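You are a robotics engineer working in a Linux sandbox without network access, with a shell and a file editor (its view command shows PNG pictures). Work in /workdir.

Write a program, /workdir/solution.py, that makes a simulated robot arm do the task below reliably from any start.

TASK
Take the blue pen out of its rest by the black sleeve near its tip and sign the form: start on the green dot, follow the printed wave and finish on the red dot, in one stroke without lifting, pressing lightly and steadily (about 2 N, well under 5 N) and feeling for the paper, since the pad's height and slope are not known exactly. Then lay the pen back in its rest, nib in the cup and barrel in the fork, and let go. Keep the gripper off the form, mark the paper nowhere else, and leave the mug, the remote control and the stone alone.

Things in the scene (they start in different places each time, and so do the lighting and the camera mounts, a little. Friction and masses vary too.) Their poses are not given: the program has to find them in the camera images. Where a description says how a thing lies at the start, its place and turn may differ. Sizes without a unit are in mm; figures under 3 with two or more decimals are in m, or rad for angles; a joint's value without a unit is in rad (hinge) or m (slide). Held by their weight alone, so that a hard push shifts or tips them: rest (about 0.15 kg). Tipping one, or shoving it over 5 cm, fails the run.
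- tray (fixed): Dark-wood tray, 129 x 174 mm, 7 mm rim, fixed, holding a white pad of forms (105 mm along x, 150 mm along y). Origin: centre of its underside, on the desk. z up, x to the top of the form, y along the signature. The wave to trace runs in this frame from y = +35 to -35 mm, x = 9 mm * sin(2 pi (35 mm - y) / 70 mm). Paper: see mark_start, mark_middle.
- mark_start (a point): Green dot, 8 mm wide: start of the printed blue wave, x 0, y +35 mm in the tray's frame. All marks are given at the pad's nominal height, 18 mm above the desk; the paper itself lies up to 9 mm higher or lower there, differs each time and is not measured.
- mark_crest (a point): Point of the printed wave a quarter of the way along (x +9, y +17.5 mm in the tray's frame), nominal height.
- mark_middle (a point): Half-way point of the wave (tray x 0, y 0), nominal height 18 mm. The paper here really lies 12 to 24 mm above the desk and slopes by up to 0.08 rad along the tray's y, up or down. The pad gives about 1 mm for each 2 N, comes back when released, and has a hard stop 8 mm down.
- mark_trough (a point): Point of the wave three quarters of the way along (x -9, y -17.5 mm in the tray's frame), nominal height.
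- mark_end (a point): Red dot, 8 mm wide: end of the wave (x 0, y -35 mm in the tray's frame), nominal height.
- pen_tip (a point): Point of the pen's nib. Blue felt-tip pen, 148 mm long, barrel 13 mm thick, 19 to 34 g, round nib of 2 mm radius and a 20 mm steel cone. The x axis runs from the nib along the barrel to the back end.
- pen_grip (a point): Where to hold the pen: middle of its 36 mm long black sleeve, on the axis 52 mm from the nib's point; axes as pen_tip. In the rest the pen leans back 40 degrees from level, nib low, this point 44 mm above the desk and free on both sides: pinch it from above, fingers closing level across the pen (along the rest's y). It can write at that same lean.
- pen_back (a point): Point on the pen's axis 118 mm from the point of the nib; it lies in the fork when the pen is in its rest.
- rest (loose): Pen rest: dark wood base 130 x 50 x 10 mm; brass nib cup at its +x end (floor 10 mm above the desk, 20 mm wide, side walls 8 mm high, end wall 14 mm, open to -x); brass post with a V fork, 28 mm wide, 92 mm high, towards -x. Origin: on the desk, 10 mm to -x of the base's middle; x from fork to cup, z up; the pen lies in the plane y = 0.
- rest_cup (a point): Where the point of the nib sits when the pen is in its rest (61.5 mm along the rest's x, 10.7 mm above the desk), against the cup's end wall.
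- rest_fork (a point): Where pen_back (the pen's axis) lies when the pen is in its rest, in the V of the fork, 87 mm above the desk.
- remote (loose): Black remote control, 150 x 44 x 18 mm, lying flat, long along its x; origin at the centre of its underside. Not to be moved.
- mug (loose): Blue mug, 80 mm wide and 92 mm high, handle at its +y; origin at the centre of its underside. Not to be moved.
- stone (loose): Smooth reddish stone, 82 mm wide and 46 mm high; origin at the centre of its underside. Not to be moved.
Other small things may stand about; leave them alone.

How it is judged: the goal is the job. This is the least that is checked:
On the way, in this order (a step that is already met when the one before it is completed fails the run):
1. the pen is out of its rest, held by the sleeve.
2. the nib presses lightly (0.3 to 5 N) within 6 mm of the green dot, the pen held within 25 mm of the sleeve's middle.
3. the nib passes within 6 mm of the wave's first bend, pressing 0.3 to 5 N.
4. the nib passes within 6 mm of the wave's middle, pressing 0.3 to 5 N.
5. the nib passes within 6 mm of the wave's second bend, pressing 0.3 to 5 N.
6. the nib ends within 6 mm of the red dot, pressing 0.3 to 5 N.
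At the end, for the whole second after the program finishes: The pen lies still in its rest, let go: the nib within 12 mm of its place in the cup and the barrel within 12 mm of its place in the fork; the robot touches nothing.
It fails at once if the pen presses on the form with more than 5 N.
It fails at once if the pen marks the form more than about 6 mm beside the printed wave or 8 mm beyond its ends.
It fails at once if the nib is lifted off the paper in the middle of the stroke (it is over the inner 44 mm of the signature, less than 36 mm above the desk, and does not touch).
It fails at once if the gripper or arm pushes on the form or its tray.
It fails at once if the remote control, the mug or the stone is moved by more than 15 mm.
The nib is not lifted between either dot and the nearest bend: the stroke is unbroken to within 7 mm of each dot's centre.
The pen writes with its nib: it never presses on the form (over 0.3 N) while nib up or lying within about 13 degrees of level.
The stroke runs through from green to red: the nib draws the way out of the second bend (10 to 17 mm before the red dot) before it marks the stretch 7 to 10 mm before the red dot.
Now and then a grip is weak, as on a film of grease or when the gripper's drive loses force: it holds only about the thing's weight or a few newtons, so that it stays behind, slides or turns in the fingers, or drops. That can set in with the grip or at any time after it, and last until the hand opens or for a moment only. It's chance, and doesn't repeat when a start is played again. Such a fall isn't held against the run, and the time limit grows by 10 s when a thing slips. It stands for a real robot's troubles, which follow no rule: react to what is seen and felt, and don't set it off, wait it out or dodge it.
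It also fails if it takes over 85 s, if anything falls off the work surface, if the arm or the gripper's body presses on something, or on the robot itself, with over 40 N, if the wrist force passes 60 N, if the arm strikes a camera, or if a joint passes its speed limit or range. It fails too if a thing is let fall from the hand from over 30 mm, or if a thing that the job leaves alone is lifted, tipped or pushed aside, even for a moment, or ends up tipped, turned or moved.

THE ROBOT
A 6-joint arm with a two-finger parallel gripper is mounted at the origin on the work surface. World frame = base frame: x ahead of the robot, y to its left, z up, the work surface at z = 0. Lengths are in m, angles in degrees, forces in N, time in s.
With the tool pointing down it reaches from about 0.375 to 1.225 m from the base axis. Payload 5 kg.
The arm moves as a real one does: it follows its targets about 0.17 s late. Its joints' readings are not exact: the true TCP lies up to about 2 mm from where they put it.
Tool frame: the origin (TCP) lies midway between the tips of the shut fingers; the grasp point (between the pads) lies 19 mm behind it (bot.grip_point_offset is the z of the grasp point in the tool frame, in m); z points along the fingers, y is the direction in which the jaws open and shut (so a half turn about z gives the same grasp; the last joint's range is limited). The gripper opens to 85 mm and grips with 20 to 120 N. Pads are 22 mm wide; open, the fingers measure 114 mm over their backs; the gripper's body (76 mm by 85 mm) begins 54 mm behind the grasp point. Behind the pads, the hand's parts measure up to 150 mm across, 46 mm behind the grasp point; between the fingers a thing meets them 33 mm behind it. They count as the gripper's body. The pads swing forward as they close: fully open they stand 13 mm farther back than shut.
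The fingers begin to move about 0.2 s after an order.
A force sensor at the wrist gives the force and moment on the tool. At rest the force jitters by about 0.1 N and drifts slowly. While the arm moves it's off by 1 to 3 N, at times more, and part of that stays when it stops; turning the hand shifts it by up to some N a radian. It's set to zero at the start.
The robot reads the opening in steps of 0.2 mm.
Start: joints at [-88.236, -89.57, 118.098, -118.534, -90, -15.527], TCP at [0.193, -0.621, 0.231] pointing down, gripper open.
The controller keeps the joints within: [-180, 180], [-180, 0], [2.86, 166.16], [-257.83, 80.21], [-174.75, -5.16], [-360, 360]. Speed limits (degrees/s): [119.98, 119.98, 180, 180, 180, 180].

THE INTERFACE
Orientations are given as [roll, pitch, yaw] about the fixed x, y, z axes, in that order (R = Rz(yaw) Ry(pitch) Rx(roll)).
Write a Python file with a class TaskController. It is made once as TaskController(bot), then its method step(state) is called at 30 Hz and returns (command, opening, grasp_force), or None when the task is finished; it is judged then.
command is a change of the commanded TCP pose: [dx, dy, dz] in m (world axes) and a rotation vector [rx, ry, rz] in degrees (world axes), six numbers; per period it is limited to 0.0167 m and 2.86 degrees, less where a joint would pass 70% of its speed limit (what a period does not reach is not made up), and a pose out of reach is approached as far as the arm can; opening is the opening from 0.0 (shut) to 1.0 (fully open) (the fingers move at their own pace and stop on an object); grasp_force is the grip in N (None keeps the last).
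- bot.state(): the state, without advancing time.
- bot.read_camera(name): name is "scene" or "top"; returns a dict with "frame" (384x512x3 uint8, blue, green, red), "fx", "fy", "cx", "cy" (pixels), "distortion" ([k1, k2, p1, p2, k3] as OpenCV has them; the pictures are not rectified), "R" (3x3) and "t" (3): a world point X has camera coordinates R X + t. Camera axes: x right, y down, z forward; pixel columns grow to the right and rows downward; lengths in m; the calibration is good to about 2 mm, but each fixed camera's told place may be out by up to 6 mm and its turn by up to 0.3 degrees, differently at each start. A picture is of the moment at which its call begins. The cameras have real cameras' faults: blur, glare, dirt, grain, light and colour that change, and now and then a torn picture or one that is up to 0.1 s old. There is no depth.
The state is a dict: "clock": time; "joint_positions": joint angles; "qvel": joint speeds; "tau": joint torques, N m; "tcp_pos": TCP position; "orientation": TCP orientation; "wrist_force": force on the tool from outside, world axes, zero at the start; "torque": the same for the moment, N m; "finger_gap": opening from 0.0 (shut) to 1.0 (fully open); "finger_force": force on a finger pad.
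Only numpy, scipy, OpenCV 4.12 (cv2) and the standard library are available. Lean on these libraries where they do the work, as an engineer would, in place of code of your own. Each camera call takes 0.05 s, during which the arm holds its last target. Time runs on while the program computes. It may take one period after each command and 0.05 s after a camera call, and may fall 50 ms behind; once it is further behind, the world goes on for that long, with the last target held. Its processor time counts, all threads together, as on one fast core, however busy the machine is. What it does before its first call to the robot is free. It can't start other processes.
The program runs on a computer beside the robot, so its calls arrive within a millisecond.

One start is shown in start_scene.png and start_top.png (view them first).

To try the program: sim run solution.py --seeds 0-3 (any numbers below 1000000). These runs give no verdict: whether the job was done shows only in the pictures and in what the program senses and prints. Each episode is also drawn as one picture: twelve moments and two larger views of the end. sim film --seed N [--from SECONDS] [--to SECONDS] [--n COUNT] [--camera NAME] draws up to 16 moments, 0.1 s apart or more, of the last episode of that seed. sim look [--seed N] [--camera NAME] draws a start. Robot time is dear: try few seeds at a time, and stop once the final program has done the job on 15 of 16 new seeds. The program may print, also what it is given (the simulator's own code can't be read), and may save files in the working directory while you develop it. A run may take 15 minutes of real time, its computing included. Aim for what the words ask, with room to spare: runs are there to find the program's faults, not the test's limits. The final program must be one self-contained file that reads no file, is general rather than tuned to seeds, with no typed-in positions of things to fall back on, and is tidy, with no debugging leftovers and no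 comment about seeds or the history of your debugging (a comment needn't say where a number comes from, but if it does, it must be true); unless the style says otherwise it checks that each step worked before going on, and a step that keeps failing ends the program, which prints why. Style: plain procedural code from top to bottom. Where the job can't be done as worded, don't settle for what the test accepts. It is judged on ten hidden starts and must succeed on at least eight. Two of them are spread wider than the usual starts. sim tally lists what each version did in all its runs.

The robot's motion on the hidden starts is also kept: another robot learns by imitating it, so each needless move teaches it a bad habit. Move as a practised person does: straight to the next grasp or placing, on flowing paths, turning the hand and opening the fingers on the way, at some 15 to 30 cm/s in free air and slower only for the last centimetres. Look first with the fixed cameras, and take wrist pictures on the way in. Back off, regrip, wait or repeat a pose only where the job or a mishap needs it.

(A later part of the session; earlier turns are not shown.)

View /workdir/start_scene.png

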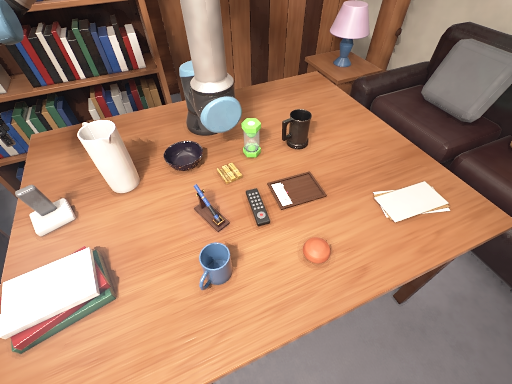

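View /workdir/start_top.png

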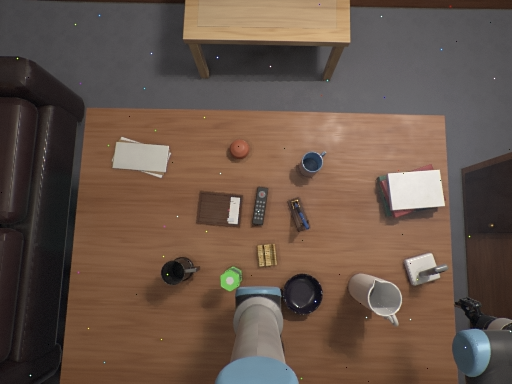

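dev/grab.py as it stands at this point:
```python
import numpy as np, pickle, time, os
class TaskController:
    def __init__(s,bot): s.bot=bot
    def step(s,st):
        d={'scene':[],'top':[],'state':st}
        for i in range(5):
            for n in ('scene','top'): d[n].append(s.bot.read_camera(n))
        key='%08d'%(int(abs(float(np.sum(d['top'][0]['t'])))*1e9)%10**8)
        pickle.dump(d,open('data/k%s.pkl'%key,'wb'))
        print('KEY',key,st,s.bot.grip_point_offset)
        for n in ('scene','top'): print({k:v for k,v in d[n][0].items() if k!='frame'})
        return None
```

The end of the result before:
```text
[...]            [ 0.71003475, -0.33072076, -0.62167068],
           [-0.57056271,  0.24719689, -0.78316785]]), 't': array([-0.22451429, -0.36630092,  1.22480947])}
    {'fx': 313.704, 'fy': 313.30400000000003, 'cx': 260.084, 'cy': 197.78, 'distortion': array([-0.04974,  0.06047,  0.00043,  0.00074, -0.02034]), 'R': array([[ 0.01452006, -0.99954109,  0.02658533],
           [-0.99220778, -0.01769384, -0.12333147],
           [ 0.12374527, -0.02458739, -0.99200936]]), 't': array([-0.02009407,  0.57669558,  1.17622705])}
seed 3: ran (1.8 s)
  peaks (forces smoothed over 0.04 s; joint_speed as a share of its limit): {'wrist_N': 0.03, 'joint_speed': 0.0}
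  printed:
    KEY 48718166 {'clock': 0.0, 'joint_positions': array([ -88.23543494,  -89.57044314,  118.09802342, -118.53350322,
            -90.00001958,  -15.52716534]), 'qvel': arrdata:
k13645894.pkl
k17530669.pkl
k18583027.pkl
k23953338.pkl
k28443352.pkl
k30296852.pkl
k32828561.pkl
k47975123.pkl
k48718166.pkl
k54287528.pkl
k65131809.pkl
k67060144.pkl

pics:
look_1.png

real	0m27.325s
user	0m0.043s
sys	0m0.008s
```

```bash
cd /workdir; cat > dev/ren.py <<'E'
import re,os,sys
s=None
for l in open(sys.argv[1]):
    m=re.match(r'seed (\d+)',l)
    if m: s=int(m[1])
    m=re.search(r'KEY (\d+)',l)
    if m and os.path.exists('data/k%s.pkl'%m[1]): os.rename('data/k%s.pkl'%m[1],'data/%s%d.pkl'%(sys.argv[2],s))
E
python3 dev/ren.py dev/grab.log s
cat > dev/util.py <<'E'
import numpy as np,cv2,pickle
def load(s,p='s'): return pickle.load(open('/workdir/data/%s%d.pkl'%(p,s),'rb'))
def proj(c,P):
    P=np.asarray(P,float);sh=P.shape[:-1]
    return cv2.projectPoints(P.reshape(-1,3),cv2.Rodrigues(c['R'])[0],c['t'],np.array([[c['fx'],0,c['cx']],[0,c['fy'],c['cy']],[0,0,1]]),c['distortion'])[0].reshape(sh+(2,))
def ortho(c,im,x0,x1,y0,y1,z,res):
    X,Y=np.meshgrid(np.arange(x1,x0,-res),np.arange(y1,y0,-res),indexing='ij')
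    uv=proj(c,np.stack([X,Y,X*0+z],-1)).astype(np.float32)
    return cv2.remap(im,uv[...,0],uv[...,1],cv2.INTER_CUBIC)
E
cat > dev/v1.py <<'E'
from util import *
for k in range(2):
  rows=[]
  for s in range(6*k,6*k+6):
    d=load(s)
    rows.append(np.hstack([ortho(d[n][0],np.median([c['frame'] for c in d[n]],0).astype(np.uint8),.35,.85,-.35,.35,.01,.0015) for n in ('top','scene')]))
  cv2.imwrite('/workdir/dev/z%d.png'%k,np.vstack([np.hstack(rows[i:i+2]) for i in range(0,6,2)]))
E
python3 dev/v1.py
```

View /workdir/dev/z0.png

View /workdir/dev/z1.png

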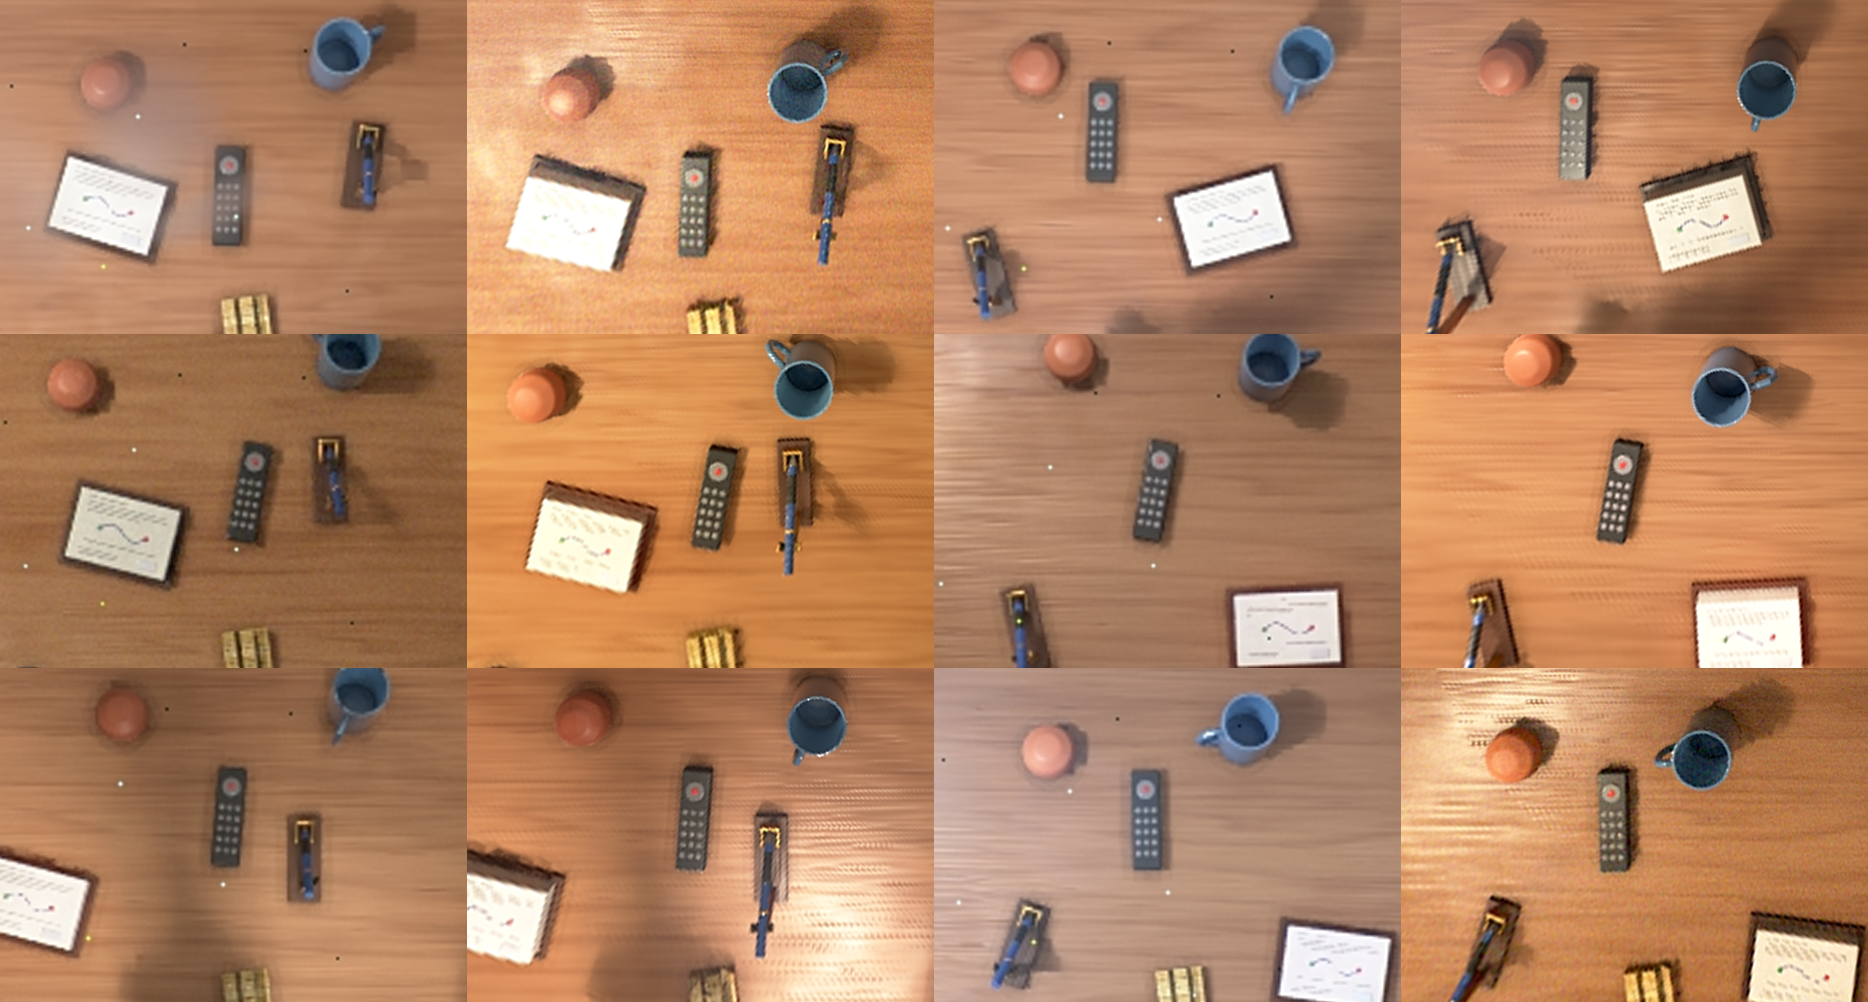

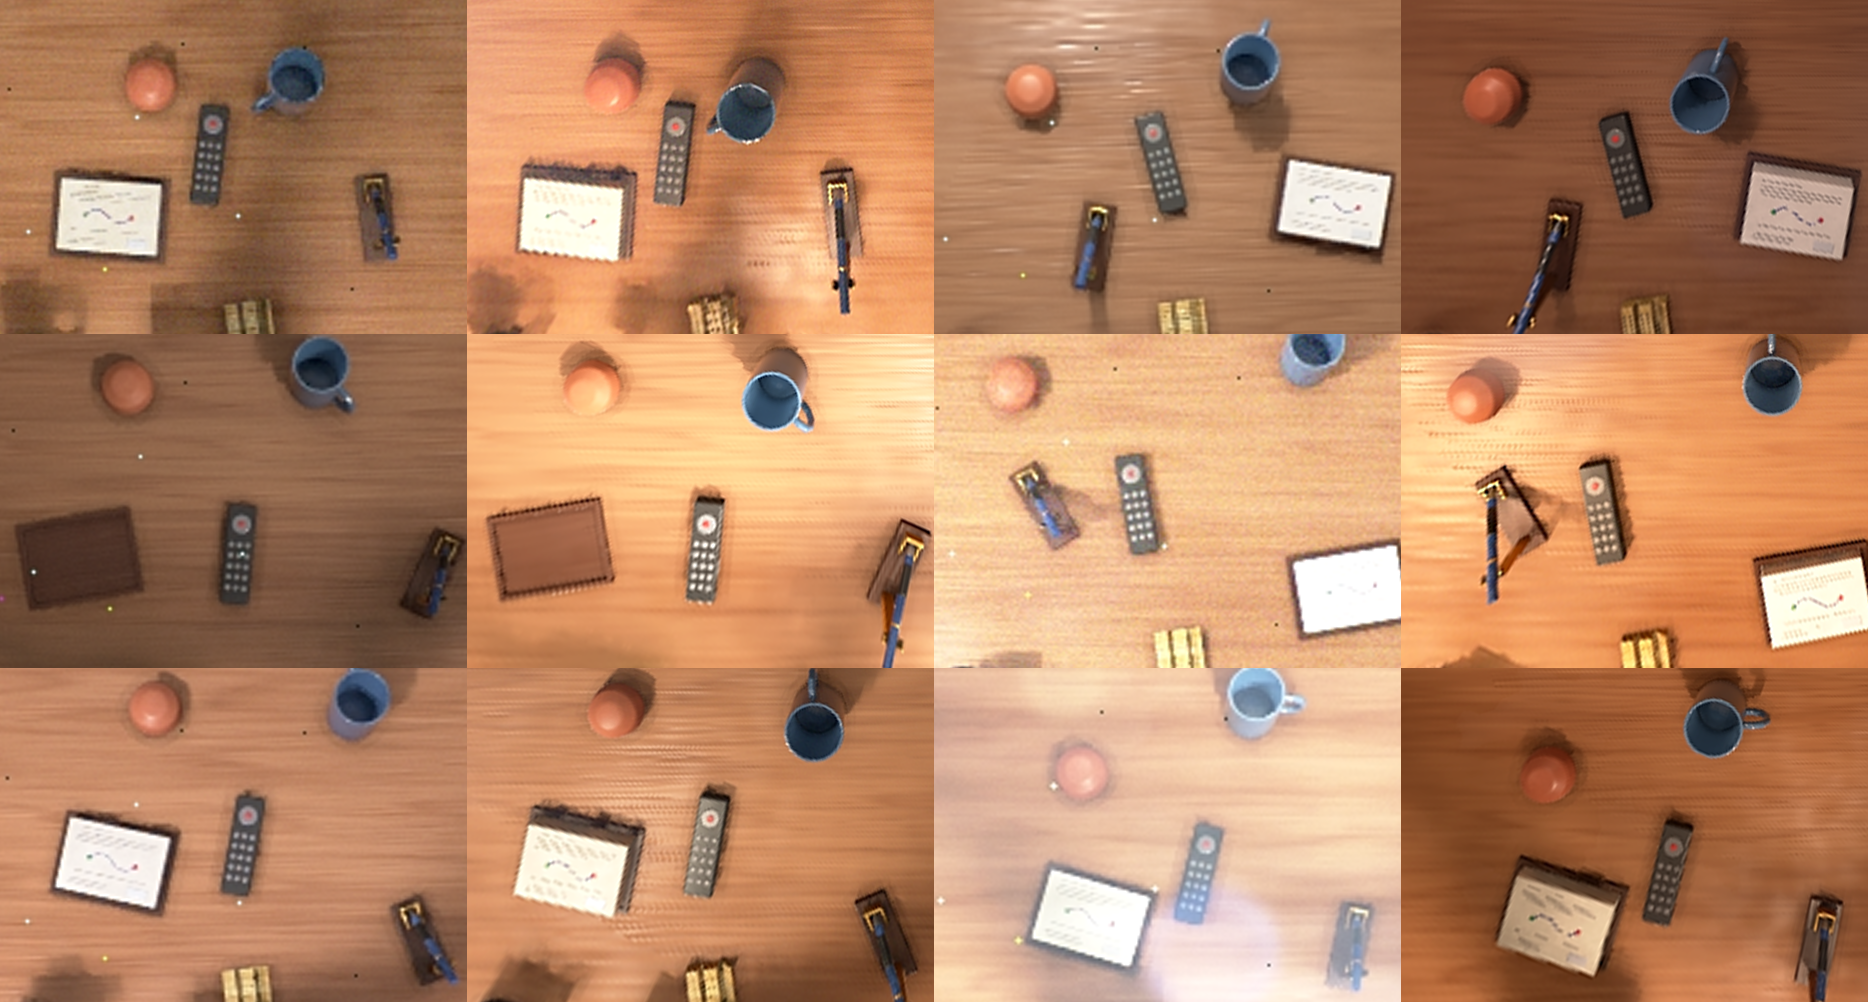

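```bash
cd /workdir; cat > dev/v2.py <<'E'
from util import *
rows=[]
def crop(c,im,P,w=32,z=6):
    u,v=proj(c,P).round().astype(int)
    return cv2.resize(im[v-w:v+w,u-w:u+w],None,fx=z,fy=z,interpolation=cv2.INTER_NEAREST)
for s,T,Rr in [(8,(.515,.23,0),(.49,-.3,.04)),(0,(.54,.18,0),(.6,-.195,.04)),(1,(.52,-.1,0),(.44,.27,.04)),(11,(.48,.115,0),(.43,-.28,.04))]:
    d=load(s)
    r=[crop(d['scene'][0],d['scene'][i]['frame'],T) for i in (0,4)]+[crop(d['top'][0],d['top'][4]['frame'],T)]+[crop(d[n][0],d[n][4]['frame'],Rr) for n in ('scene','top')]
    rows.append(np.hstack(r))
    for n in ('scene','top'): print(s,n,-d[n][0]['R'].T@d[n][0]['t'])
cv2.imwrite('/workdir/dev/z.png',np.vstack(rows))
E
python3 dev/v2.py
```

View /workdir/dev/z.png

```text
8 scene [ 1.06556892 -0.22636949  0.70342492]
8 top [0.44746456 0.01054806 1.2290533 ]
0 scene [ 1.03226234 -0.22558654  0.74278483]
0 top [ 0.4330177  -0.00848839  1.21211837]
1 scene [ 1.03505576 -0.2470003   0.70441026]
1 top [0.41551168 0.00208416 1.23317777]
11 scene [ 1.02699888 -0.20916762  0.72781854]
11 top [ 0.42247329 -0.00605852  1.24373233]
```

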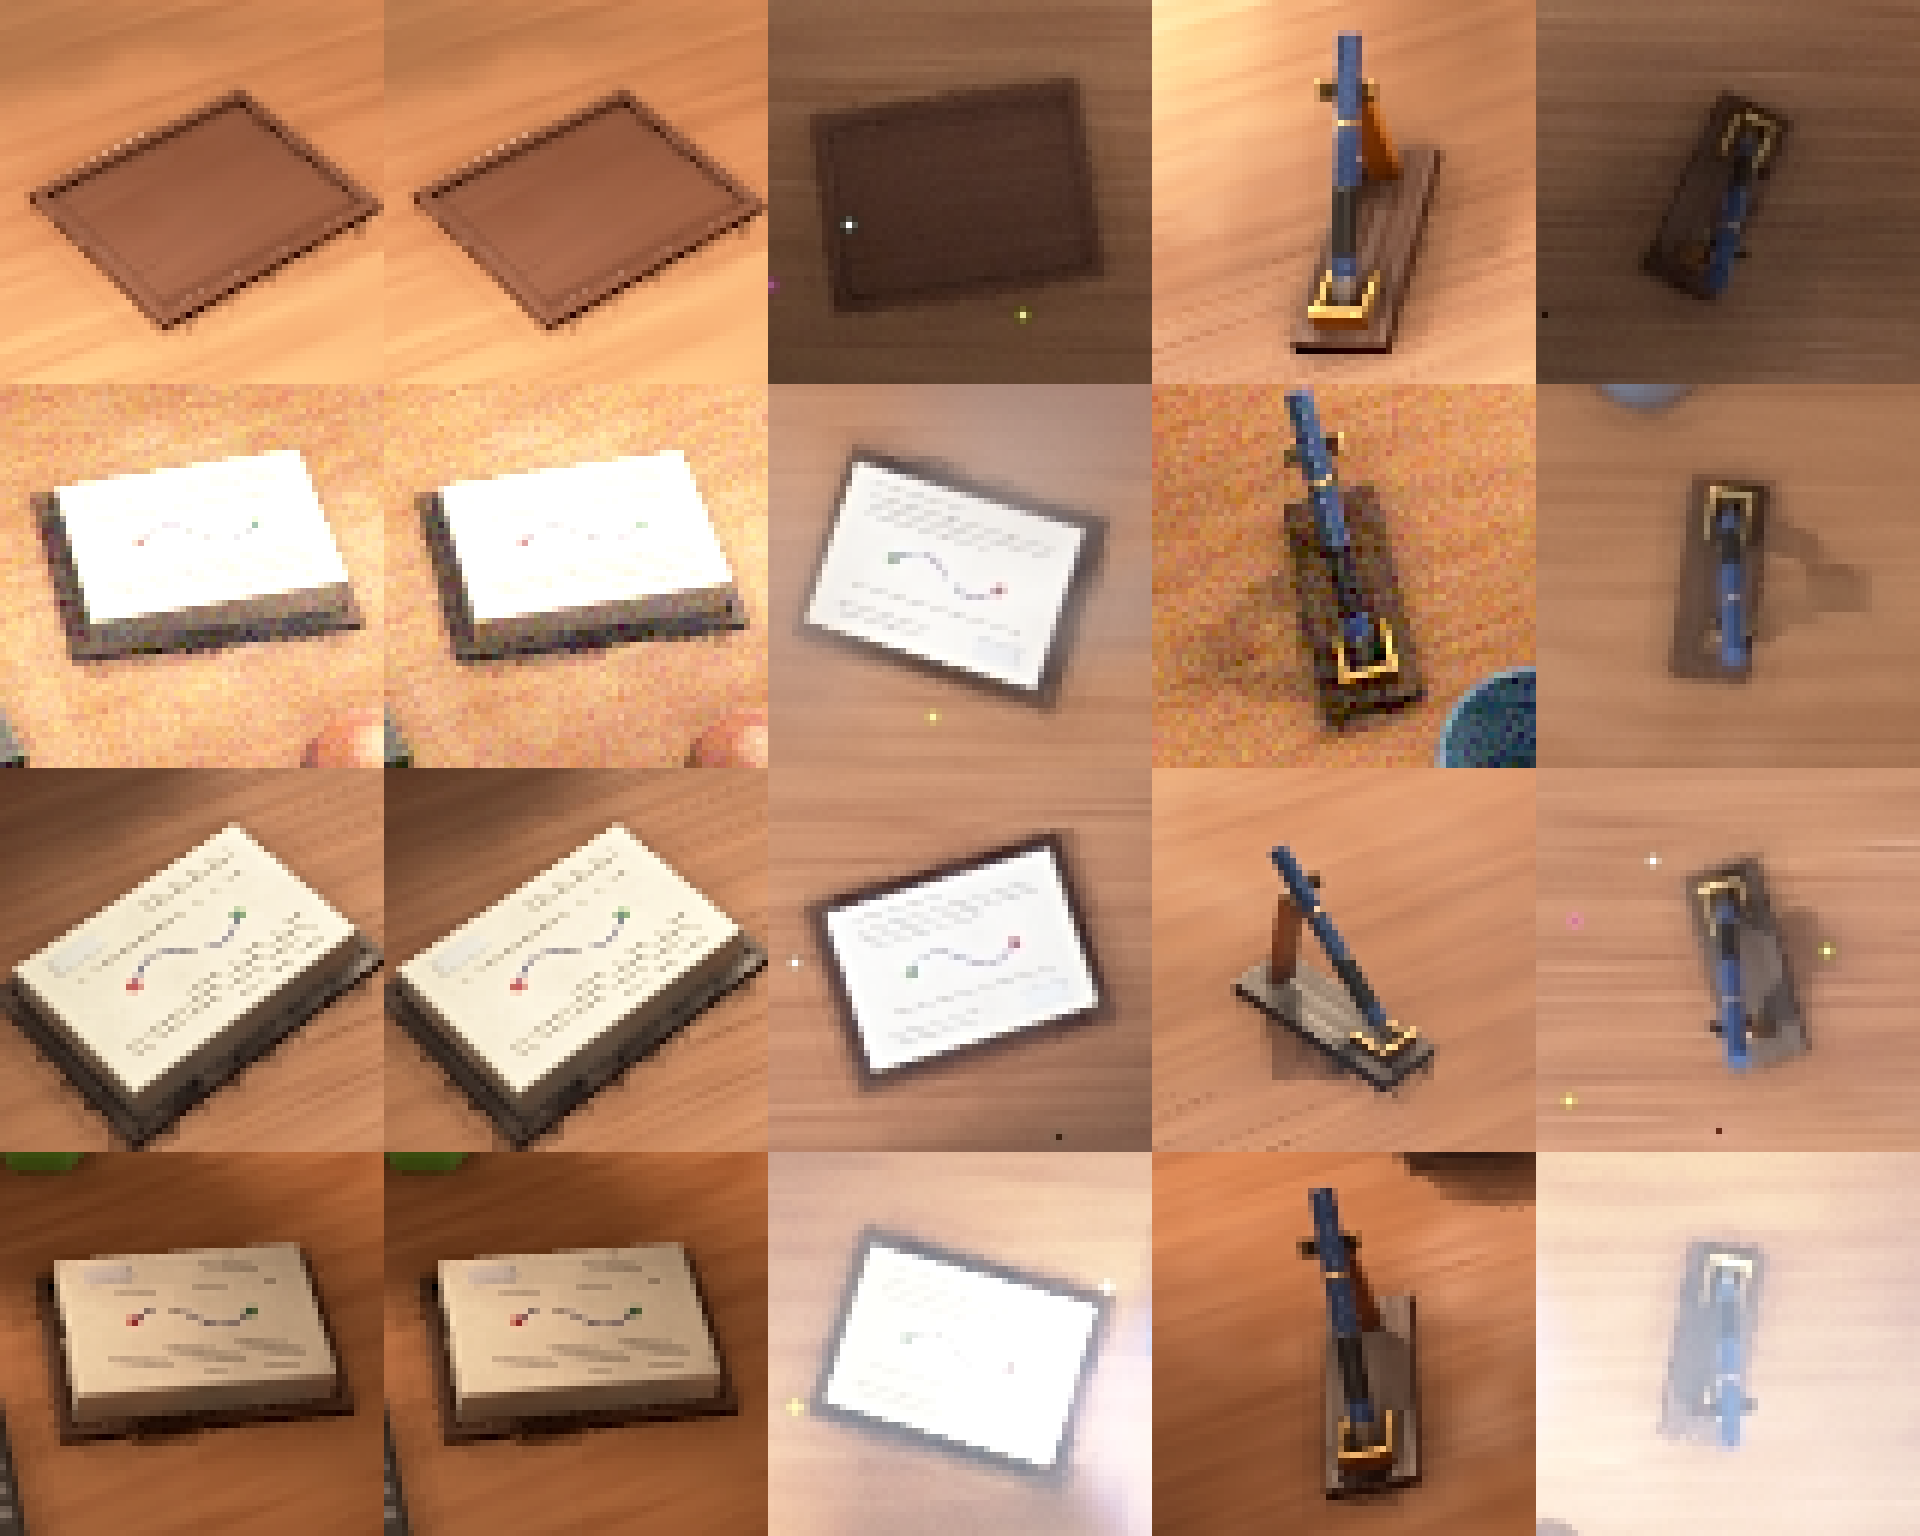

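```bash
cd /workdir; sim run dev/grab.py --seeds 12-35 > dev/grab2.log; python3 dev/ren.py dev/grab2.log s
cat > dev/vis.py <<'E'
import cv2
import numpy as np
from scipy.optimize import least_squares
from scipy.spatial.transform import Rotation

cv2.setNumThreads(1)
MM = 1e-3
CAMERAS = ("scene", "top")
LEAN = np.radians(40)
CUP = np.array([61.5, 0, 10.7]) * MM
PLAN_CORNER = np.array([0.1, -0.7])
PLAN_CELL = 4 * MM
PLAN_SIZE = (260, 350)


def turn(yaw, pitch=0.0):
    return Rotation.from_euler("ZY", [yaw, pitch]).as_matrix()


def make_view(shots):
    shot = shots[0]
    frames = [s["frame"] for s in shots]
    return {
        "image": np.median(frames, axis=0).astype(np.float32) if len(frames) > 1 else frames[0].astype(np.float32),
        "K": np.array([[shot["fx"], 0, shot["cx"]], [0, shot["fy"], shot["cy"]], [0, 0, 1]]),
        "distortion": np.asarray(shot["distortion"]), "R": shot["R"], "t": shot["t"],
        "eye": -shot["R"].T @ shot["t"]}


def project(view, points):
    return cv2.projectPoints(np.reshape(points, (-1, 3)), view["R"], view["t"], view["K"], view["distortion"])[0][:, 0]


def plan_view(view, picture, height):
    R = view["R"]
    to_camera = np.column_stack([R[:, :2] * PLAN_CELL, R @ [*PLAN_CORNER, height] + view["t"]])
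    maps = cv2.initUndistortRectifyMap(view["K"], view["distortion"], np.linalg.inv(to_camera), np.eye(3), PLAN_SIZE, cv2.CV_32FC1)
    return cv2.remap(picture, *maps, cv2.INTER_LINEAR, borderMode=cv2.BORDER_REPLICATE)

PLAN_MARGIN = 30

def beside(plan, yaw, x, y):
    c, s = np.cos(yaw), np.sin(yaw)
    col = PLAN_MARGIN + round((c * x - s * y) / PLAN_CELL)
    row = PLAN_MARGIN + round((s * x + c * y) / PLAN_CELL)
    return plan[row:row + PLAN_SIZE[1] - 2 * PLAN_MARGIN, col:col + PLAN_SIZE[0] - 2 * PLAN_MARGIN]


def best_place(scores, yaws):
    k, row, col = np.unravel_index(np.argmax(scores), np.shape(scores))
    return PLAN_CORNER + (np.array([col, row]) + PLAN_MARGIN) * PLAN_CELL, yaws[k], scores[k][row, col]


def search_tray(view):
    plan = plan_view(view, np.log(view["image"][..., 2] + 10), 7 * MM)
    yaws = np.radians(np.arange(-90, 90, 4))
    scores = []
    for yaw in yaws:
        sides = []
        for normal, half, along in (((1, 0), 64.5, (0, 75)), ((-1, 0), 64.5, (0, 75)), ((0, 1), 87, (55, 0)), ((0, -1), 87, (55, 0))):
            normal = np.array(normal) * MM
            spots = [normal * half + np.array(along) * MM * k for k in np.linspace(-1, 1, 7)]
            sides.append(sum(np.minimum(beside(plan, yaw, *(p + 7 * normal)) - beside(plan, yaw, *(p - 4 * normal)), 0.3) for p in spots) / 7)
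        scores.append((np.min(sides, axis=0) + np.mean(sides, axis=0)) / 2)
    return best_place(scores, yaws)


def search_pen(views, nib_height, lean):
    yaws = np.radians(np.arange(-180, 180, 6))
    stations = np.array([27, 52, 78, 92, 110, 126, 142]) * MM
    per_view = []
    for view in views:
        image = cv2.GaussianBlur(view["image"], (0, 0), 0.8) + 15
        blue = np.log(image[..., 0] / image[..., 2])
        blue = cv2.morphologyEx(blue, cv2.MORPH_TOPHAT, np.ones((9, 9)))
        blue = np.sqrt(np.clip(blue, 0, 0.8))
        scores = np.zeros((len(yaws), *beside(np.zeros(PLAN_SIZE[::-1]), 0, 0, 0).shape), np.float32)
        for s in stations:
            plan = plan_view(view, blue, nib_height + s * np.sin(lean))
            x = (74 * MM - s) * np.cos(lean)
            for score, yaw in zip(scores, yaws):
                score += beside(plan, yaw, x, 0)
        per_view.append(scores / len(stations))
    middle, yaw, score = best_place(per_view[0] * per_view[1], yaws)
    return np.array([*middle, nib_height]) + turn(yaw) @ [74 * MM * np.cos(lean), 0, 0], yaw, score


# A shape is a list of (shade, corner points, outward normal or None), drawn in order.
def box(name, x, y, z):
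    corners = np.array([(a, b, c) for a in x for b in y for c in z]) * MM
    faces = []
    for axis, sign in ((0, -1), (0, 1), (1, -1), (1, 1), (2, 1)):
        reach = sign * corners[:, axis]
        faces.append(((name, axis, sign), corners[reach == reach.max()], sign * np.eye(3)[axis]))
    return faces


def rod(name, start, end, start_radius, end_radius):
    angles = np.linspace(0, 2 * np.pi, 10, endpoint=False)
    rings = [(-s, r * np.cos(a), r * np.sin(a)) for s, r in ((start, start_radius), (end, end_radius)) for a in angles]
    return [(name, np.array(rings) * MM, None)]


def placed(shape, position, R):
    return [(shade, points @ R.T + position, None if normal is None else R @ normal) for shade, points, normal in shape]


PEN = (rod("barrel", 70, 148, 6.5, 6.5) + rod("ring", 100, 103, 6.8, 6.8) + rod("barrel", 70, 100, 6.5, 6.5) + rod("sleeve", 34, 70, 6.8, 6.8)
       + rod("barrel", 22, 34, 6.5, 6.5) + rod("cone", 2, 22, 2, 5.5))
BASE = box("base", (-55, 75), (-25, 25), (0, 10))
STAND = (box("post", (-37, -29), (-8, 8), (10, 74)) + box("fork", (-35, -29), (-14, 14), (78, 90))
   + box("cup", (42, 66), (10, 13), (10, 18)) + box("cup", (42, 66), (-13, -10), (10, 18)))
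CUP_END = box("cup", (63, 66), (-13, 13), (10, 24))


def rest_shape(p):
    return placed(BASE + STAND + placed(PEN, CUP, turn(0, LEAN)) + CUP_END, [p[0], p[1], 0], turn(p[2]))

def disc(name, y):
    a = np.linspace(0, 2 * np.pi, 8, endpoint=False)
    return [(name, np.column_stack([4 * np.cos(a), y + 4 * np.sin(a), 0 * a]) * MM, None)]

TRAY = box("tray", (-64.5, 64.5), (-87, 87), (0, 7))

def tray_shape(p):
    shape = list(TRAY)
    if len(p) > 3:
        pad = placed(box("pad", (-52.5, 52.5), (-75, 75), (-60, 0)) + disc("green", 35) + disc("red", -35), [0, 0, p[3]], np.eye(3))
        for _, points, _ in pad:
            points[:, 2] = np.maximum(points[:, 2] + p[4] * points[:, 1], 4 * MM)
        shape += pad
    return placed(shape, [p[0], p[1], 0], turn(p[2]))


def outlines(view, shape):
    faces = [f for f in shape if f[2] is None or f[2] @ (view["eye"] - f[1][0]) > 0]
    pixels = project(view, np.vstack([f[1] for f in faces])).astype(np.float32)
    pieces = np.split(pixels, np.cumsum([len(f[1]) for f in faces])[:-1])
    return [(f[0], cv2.convexHull(piece)[:, 0]) for f, piece in zip(faces, pieces)]


def cut_patch(view, shape):
    hulls = [hull for _, hull in outlines(view, shape)]
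    low = np.maximum(np.vstack(hulls).min(axis=0).astype(int) - 10, 0)
    high = np.vstack(hulls).max(axis=0).astype(int) + 12
    image = view["image"][low[1]:high[1], low[0]:high[0]]
    outside = np.ones(image.shape[:2], np.uint8)
    for hull in hulls:
        cv2.fillConvexPoly(outside, np.round(hull - low).astype(np.int32), 0)
    distance = cv2.distanceTransform(outside, cv2.DIST_L2, 3)
    clear = np.dstack([distance > 2] * 3).astype(np.float32)
    spread = lambda a: cv2.GaussianBlur(a, (0, 0), 1.5) + 1e-3 * cv2.blur(a, (41, 41))
    backdrop = spread(image * clear) / (spread(clear) + 1e-9)
    rows, cols = np.nonzero(distance <= 3)
    pixels = np.array([cols + low[0], rows + low[1]], np.float32)
    return pixels, image[rows, cols], backdrop[rows, cols]


def mismatch(view, patch, shape, full=False):
    pixels, seen, backdrop = patch
    shades = list(dict.fromkeys(f[0] for f in shape))
    cover = np.zeros((len(shades), len(seen)), np.float32)
    free = np.ones(len(seen), np.float32)
    for shade, hull in reversed(outlines(view, shape)):
        if len(hull) < 3:
            continue
        edges = np.roll(hull, -1, axis=0) - hull
        inward = edges[:, ::-1] * np.float32([-1, 1]) / (np.linalg.norm(edges, axis=1, keepdims=True) + 1e-9)
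        depth = (inward @ pixels - (inward * hull).sum(axis=1, keepdims=True)).min(axis=0)
        width = 2 * cv2.contourArea(hull) / cv2.arcLength(hull, True)
        share = free * (np.tanh(1.3 * depth) + np.tanh(1.3 * np.maximum(width - depth, depth))) / 2
        cover[shades.index(shade)] += share
        free -= share
    rest = seen - free[:, None] * backdrop
    colours = np.linalg.solve(cover @ cover.T + 0.02 * np.eye(len(shades)), cover @ rest + 0.02 * seen.mean(axis=0)).clip(0, 280)
    error = rest - cover.T @ colours
    return error, dict(zip(shades, colours))


def fit(views, shape_of, guess, steps, spread=None, rounds=8):
    guess = np.array(guess, float); steps = np.array(steps)
    pull = np.zeros(len(guess)) + 0.05 if spread is None else steps / spread
    p = guess.copy()
    for _ in range(rounds):
        shapes = [shape_of(q) for q in [p, *(p + np.diag(steps))]]
        H = np.diag(pull ** 2); g = pull ** 2 * (p - guess) / steps
        quality = []
        for view in views:
            patch = cut_patch(view, shapes[0])
            errors = np.array([mismatch(view, patch, s)[0] for s in shapes])
            size = np.linalg.norm(errors[0], axis=1)
            scale = 3 * np.median(size) + 15
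            weight = 1 / np.sqrt(scale ** 2 + size ** 2)[:, None]
            J = ((errors[1:] - errors[0]) * weight).reshape(len(p), -1)
            H += J @ J.T; g += J @ (errors[0] * weight).ravel()
            quality.append(1 - (size ** 2).sum() / ((patch[1] - patch[2]) ** 2).sum())
        move = np.linalg.solve(H, -g)
        p += 1.4 * move * steps
        if np.abs(move).max() < 0.4:
            break
    return p, quality
E
cat > dev/t1.py <<'E'
import os; os.environ['OPENBLAS_NUM_THREADS']='1'
from util import load
from vis import *
import time,sys,pickle
np.set_printoptions(precision=1,suppress=True,linewidth=200)
def show(v,shape,w=36,z=4):
    pa=cut_patch(v,shape); e,_=mismatch(v,pa,shape)
    im=v['image'].copy(); px=pa[0].astype(int); im[px[1],px[0]]-=e
    u,w0=px.mean(1).astype(int)
    return np.hstack([cv2.resize(i[w0-w:w0+w,u-w:u+w].clip(0,255).astype(np.uint8),None,fx=z,fy=z,interpolation=cv2.INTER_NEAREST) for i in (v['image'],im)])
if __name__=='__main__':
  rows=[];out={}
  for s in range(36):
    d=load(s); V=[make_view(d[n][:3]) for n in CAMERAS]
    t0=time.time()
    c,y,sc=search_tray(V[1]); t1=time.time(); n,py,ps=search_pen(V,CUP[2],LEAN); t2=time.time()
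    o=n-turn(py)@CUP
    R=[fit([v],rest_shape,[*o[:2],py],[.0002,.0002,.003]) for v in V]; t3=time.time()
    T=[fit([v],tray_shape,[*c,y,.02,0],[.0002,.0002,.003,.0003,.004],rounds=12) for v in V]; t4=time.time()
    k=np.array([1e3,1e3,57.3,1e3,100])
    print(s,'%.2f %.2f'%(sc,ps),'rest',R[1][0]*k[:3],(R[1][0]-[*o[:2],py])*k[:3],'d',(R[0][0]-R[1][0])*k[:3],'tray',T[1][0]*k,'d',((T[0][0]-T[1][0])*k)[:3],(T[0][0]*k)[3:],np.array([x[1][0] for x in R+T])*100)
    out[s]=(R,T)
    if s in (1,2,8,9,11): rows.append(np.hstack([show(v,rest_shape(r[0]),32,6) for v,r in zip(V,R)]))
  print(np.diff([t0,t1,t2,t3,t4])*1e3)
  pickle.dump(out,open('data/fits.pkl','wb'))
  cv2.imwrite('dev/z.png',np.vstack(rows))
E
python3 dev/t1.py
```

View /workdir/dev/z.png

```text
0 0.25 0.65 rest [ 593.7 -194.7   -8.4] [ 6.4  0.8 -2.4] d [-11.4  -0.6   1.2] tray [539.3 184.6 -16.8  34.4   8.3] d [-6.5 -1.6 -0. ] [34.8  7.5] [86.2 89.1 96.2 97. ]
1 0.30 0.43 rest [432.3 266.2  15.6] [ 4.9  3.7 -2.4] d [ 3.  -9.7 -0.1] tray [520.8 -95.5  15.4  28.2  -1.8] d [ 7.8 -9.5 -0. ] [27.5  1.4] [82.7 87.8 95.5 96.7]
2 0.29 0.68 rest [ 623.1 -144.6    1.5] [ 3.9 -0.6  1.5] d [-5.9  3.5  0.4] tray [548.6 163.2 -14.   38.4   0.8] d [-1.7  0.7 -0. ] [28.4  0.4] [83.5 80.6 96.8 96.5]
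3 0.29 0.69 rest [400.6 212.3  12.4] [-2.7  1.3  0.4] d [-2.3  1.7  0.7] tray [ 408.9 -177.2    3.1   25.3   -8.2] d [ 1.4  3.6 -0.3] [27.2  0.8] [75.8 85.1 96.8 95.9]
4 0.26 0.60 rest [ 555.5 -105.1    0.2] [ 4.3 -1.1  0.2] d [-3.4  0.  -0.2] tray [498.2 303.5 -14.7  20.3   8.2] d [-3.7  1.7 -0.4] [29.2  2.5] [87.9 92.9 95.1 96. ]
5 0.29 0.63 rest [423.2 223.5 145.3] [ 3.3 -1.7  1.3] d [-2.4 -3.1  3.7] tray [ 401.9 -249.2   -7.6   26.8    5.6] d [ 1.1 -3.2  0.4] [21.7 -4.3] [68.3 69.4 96.2 97. ]
6 0.29 0.57 rest [ 518.  -215.9    5.5] [-1.2 -3.4 -0.5] d [-1.4  2.7  1.8] tray [525.2 186.1  -4.   17.3   0.9] d [ 2.7  3.7 -0.3] [18.3 -4.3] [83.8 91.3 95.5 96.1]
7 0.30 0.71 rest [473.1 112.4  -9.2] [-2.2 -0.6  2.8] d [ 2.1  3.8 -0.4] tray [ 541.4 -247.4   -9.1   35.8    8.1] d [-1.7  4.  -0.5] [26.8 -0.7] [64.2 88.4 96.1 96.6]
8 0.30 0.60 rest [ 482.8 -295.3  -24.3] [-4.8 -1.3 -0.3] d [ 6.4  2.6 -0.4] tray [514.9 232.6  10.2  11.4  -4.1] d [ 6.2 -1.2 -0.2] [16.5  3.3] [90.3 87.6 93.1 95.8]
9 0.30 0.47 rest [592.1 183.8  30.5] [-3.7 -1.7  0.5] d [ 3.6 -2.9  1.4] tray [ 467.6 -272.6    9.3   41.8   20.2] d [-3.4  0.5  0.2] [28.5  3.4] [64.  82.4 96.7 95.8]
10 0.30 0.67 rest [ 433.1 -286.2   22.4] [-2.5 -0.3 -1.6] d [2.2 3.9 0.8] tray [558.2 178.9 -11.9  25.    8.4] d [6.4 1.  0.2] [36.1 -3.4] [89.3 88.3 95.2 94.8]
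11 0.28 0.35 rest [ 426.7 -268.2 -171.1] [5.9 3.3 2.9] d [-0.7 -3.1 -5.5] tray [475.2 114.1 -16.1  31.7  -3.1] d [ 2.7 -2.6 -0. ] [26.2 -2.3] [61.7 61.1 92.5 92.4]
12 0.30 0.64 rest [550.4 302.1 -25.6] [-1.2  4.1 -1.6] d [ 2.4 -5.7 -1.2] tray [ 414.8 -149.   -11.2   42.4    3.9] d [ 4.7 -5.4  0.3] [21.1  0.3] [72.3 75.9 94.2 97.7]
13 0.25 0.46 rest [560.3 283.3 138.5] [ 4.7 -1.4  0.4] d [-2.4 -2.6  3.5] tray [ 492.4 -276.3   -8.1   29.4    8.3] d [-0.4  1.9 -0.3] [33.7 -4.3] [60.4 63.3 96.9 96.5]
14 0.23 0.64 rest [606.4 114.1  16.4] [-1.1 -0.5 -1.6] d [ 1.4 -1.1 -0.1] tray [ 525.7 -192.2   12.1   23.9   -0.3] d [6.4 4.  6.3] [ 37.1 -35.9] [85.2 74.9 36.9 17.7]
15 0.30 0.58 rest [ 563.9 -319.9  -25.4] [ 0.3 -1.9 -1.4] d [-0.2 -2.7  0.3] tray [503.7 146.2 -15.7  30.2  -6.6] d [ 1.5 -3.3 -0.1] [19.9  0.3] [87.  84.  96.2 96.9]
16 0.28 0.64 rest [431.9 246.2  35.8] [-4.2 -2.9 -0.2] d [ 4.2  3.6 -1.9] tray [ 522.5 -236.8   -5.5   36.4   -3.8] d [7.7 7.8 0.2] [25.3  2.5] [88.9 84.4 95.8 97.5]
17 0.26 0.57 rest [ 603.9 -185.3   -2.5] [-3.3  2.7 -2.5] d [ 7.  -5.5  1.3] tray [580.6 219.6  -4.2  31.1   6.4] d [ 8.9 -4.6 -0.2] [26.8  0.7] [84.  84.5 94.5 97.1]
18 0.29 0.55 rest [496.3 305.7   8.5] [ 1.1 -1.8  2.5] d [ 1.   0.8 -0.8] tray [ 559.8 -191.   -14.3   20.9    6.7] d [ 3.   0.  -0.3] [20.4  5.5] [91.3 88.8 74.4 96.4]
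19 0.30 0.66 rest [430.  153.4  11.8] [ 2.7  2.4 -0.2] d [-9.7 -2.1 -0.2] tray [ 507.7 -134.9  -14.8   37.3    2.1] d [-3.5 -5.  -0.1] [32.4 -1.8] [92.7 89.6 95.2 96.4]
20 0.26 0.63 rest [482.8 136.5  22.5] [3.4 2.  4.5] d [-0.2 -0.1  0. ] tray [ 553.4 -185.4    0.2   31.9   -9.8] d [1.8 1.4 0.3] [28.4 -0. ] [87.1 84.1 96.  96.1]
21 0.30 0.51 rest [ 429.8 -104.1  170.6] [5.1 0.9 2.6] d [-3.  -4.  -3.6] tray [562.  184.5 -14.1  39.3   6.7] d [-7.4  2.   0.4] [25.3 -0.2] [59.6 65.  93.5 96.4]
22 0.29 0.68 rest [536.8 159.7  -5.3] [-2.4 -0.8  0.8] d [-3.4  4.7  0.1] tray [ 509.1 -168.1    5.3   34.9   10.4] d [-2.2  5.3  0.1] [27.4  4.7] [79.9 86.5 96.4 95.7]
23 0.28 0.64 rest [611.3 -76.8   4.5] [-3.9 -4.3 -1.5] d [-1.1  6.8  0.2] tray [539.1 206.3 -13.8  19.3  -0.3] d [-3.6  4.1  0.3] [17. -1.] [88.4 87.4 31.2 29.6]
24 0.30 0.58 rest [531.8 152.3  -6.7] [-3.5  3.8 -0.7] d [ 4.3 -7.2 -0.4] tray [ 473.8 -132.4    0.3   26.3    9.7] d [ 5.2 -6.8  0. ] [19.6  2.9] [89.  84.1 95.4 96.5]
25 0.29 0.53 rest [ 519.7 -182.3   31.4] [-0.1  4.1  1.4] d [ 4.3 -3.3 -0.8] tray [505.7  62.6  -4.5  37.1  -5.2] d [ 5.7 -2.7 -0.2] [24.5  3. ] [88.2 84.4 96.  96.6]
26 0.28 0.44 rest [ 490.1 -188.7  165.3] [1.5 4.8 3.3] d [-4.3 -1.6  3.5] tray [519.2 182.3   7.   17.   -2. ] d [6.2 3.6 0.5] [ 9.9 -6.9] [54.  29.5 93.  98.2]
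27 0.28 0.71 rest [507.7 281.3 -24.5] [-3.9 -0.6 -0.5] d [ 0.8  4.4 -0.1] tray [ 642.9 -248.2   -6.    26.6   -6.8] d [ 0.7  5.2 -0.1] [18.7 -5.8] [88.2 88.4 96.8 96.3]
28 0.30 0.57 rest [ 583.1 -303.6    9.1] [-0.1  0.9  3.1] d [1.9 0.3 0.6] tray [461.  227.1 -15.8  24.7   0.1] d [ 4.1 -0.7 -0.3] [27.   0.8] [83.7 89.6 97.3 96.1]
29 0.28 0.58 rest [ 499.  -174.9  -20.7] [-4.4 -0.4 -2.7] d [ 6.2 -2.8  0.4] tray [506.8 310.5  -7.9  27.2   4. ] d [ 9.2 -1.  -0.5] [21.7  2.9] [88.6 76.4 95.2 96.1]
30 0.28 0.67 rest [ 462.6 -200.2  -21.5] [-1.  -2.2  2.5] d [ 4.3  2.9 -2.6] tray [500.4 194.9   3.6  23.3   0.2] d [ 9.  -0.3 -0.9] [ 17.4 -10.1] [84.4 80.9 43.9 30.6]
31 0.30 0.53 rest [607.6 130.9 -39.2] [-0.8  7.7  2.8] d [-9.7 -2.6 -1.1] tray [ 525.9 -199.7   -1.1   23.3   -5. ] d [-5.6 -3.9  0.4] [30.8  1. ] [80.  83.5 94.5 96.1]
32 0.28 0.46 rest [522.7 102.9  12.7] [7.4 3.9 0.7] d [-5.9 -7.1  2.6] tray [ 570.7 -150.    -6.1   19.5   -6.1] d [ 0.2 -9.   0.1] [31.1 -5.3] [87.2 77.9 96.6 97.2]
33 0.30 0.66 rest [601.9 279.4  -5.4] [ 2.7 -1.1  0.6] d [-2.5  1.5 -0.5] tray [ 522.3 -210.    -8.7   24.8   -6.4] d [-0.2  0.4 -0.3] [28.5 -2. ] [91.  91.9 95.  95.7]
34 0.29 0.65 rest [ 535.3 -187.6    8.5] [-3.9  0.9  2.5] d [1.  1.9 0.5] tray [462.5 229.6   5.2  28.3 -15.6] d [0.4 3.5 0.1] [20.3 -4.1] [86.8 88.5 94.2 95.4]
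35 0.30 0.51 rest [562.8 112.7  20.8] [3.4 6.2 2.8] d [ 0.3 -6.9 -0.7] tray [ 478.7 -234.7   15.4   29.7    1.8] d [ 6.  -5.3 -0.3] [33.7  6. ] [93.2 89.4 93.9 93.4]
[117.5  50.8 111.8  74. ]
```

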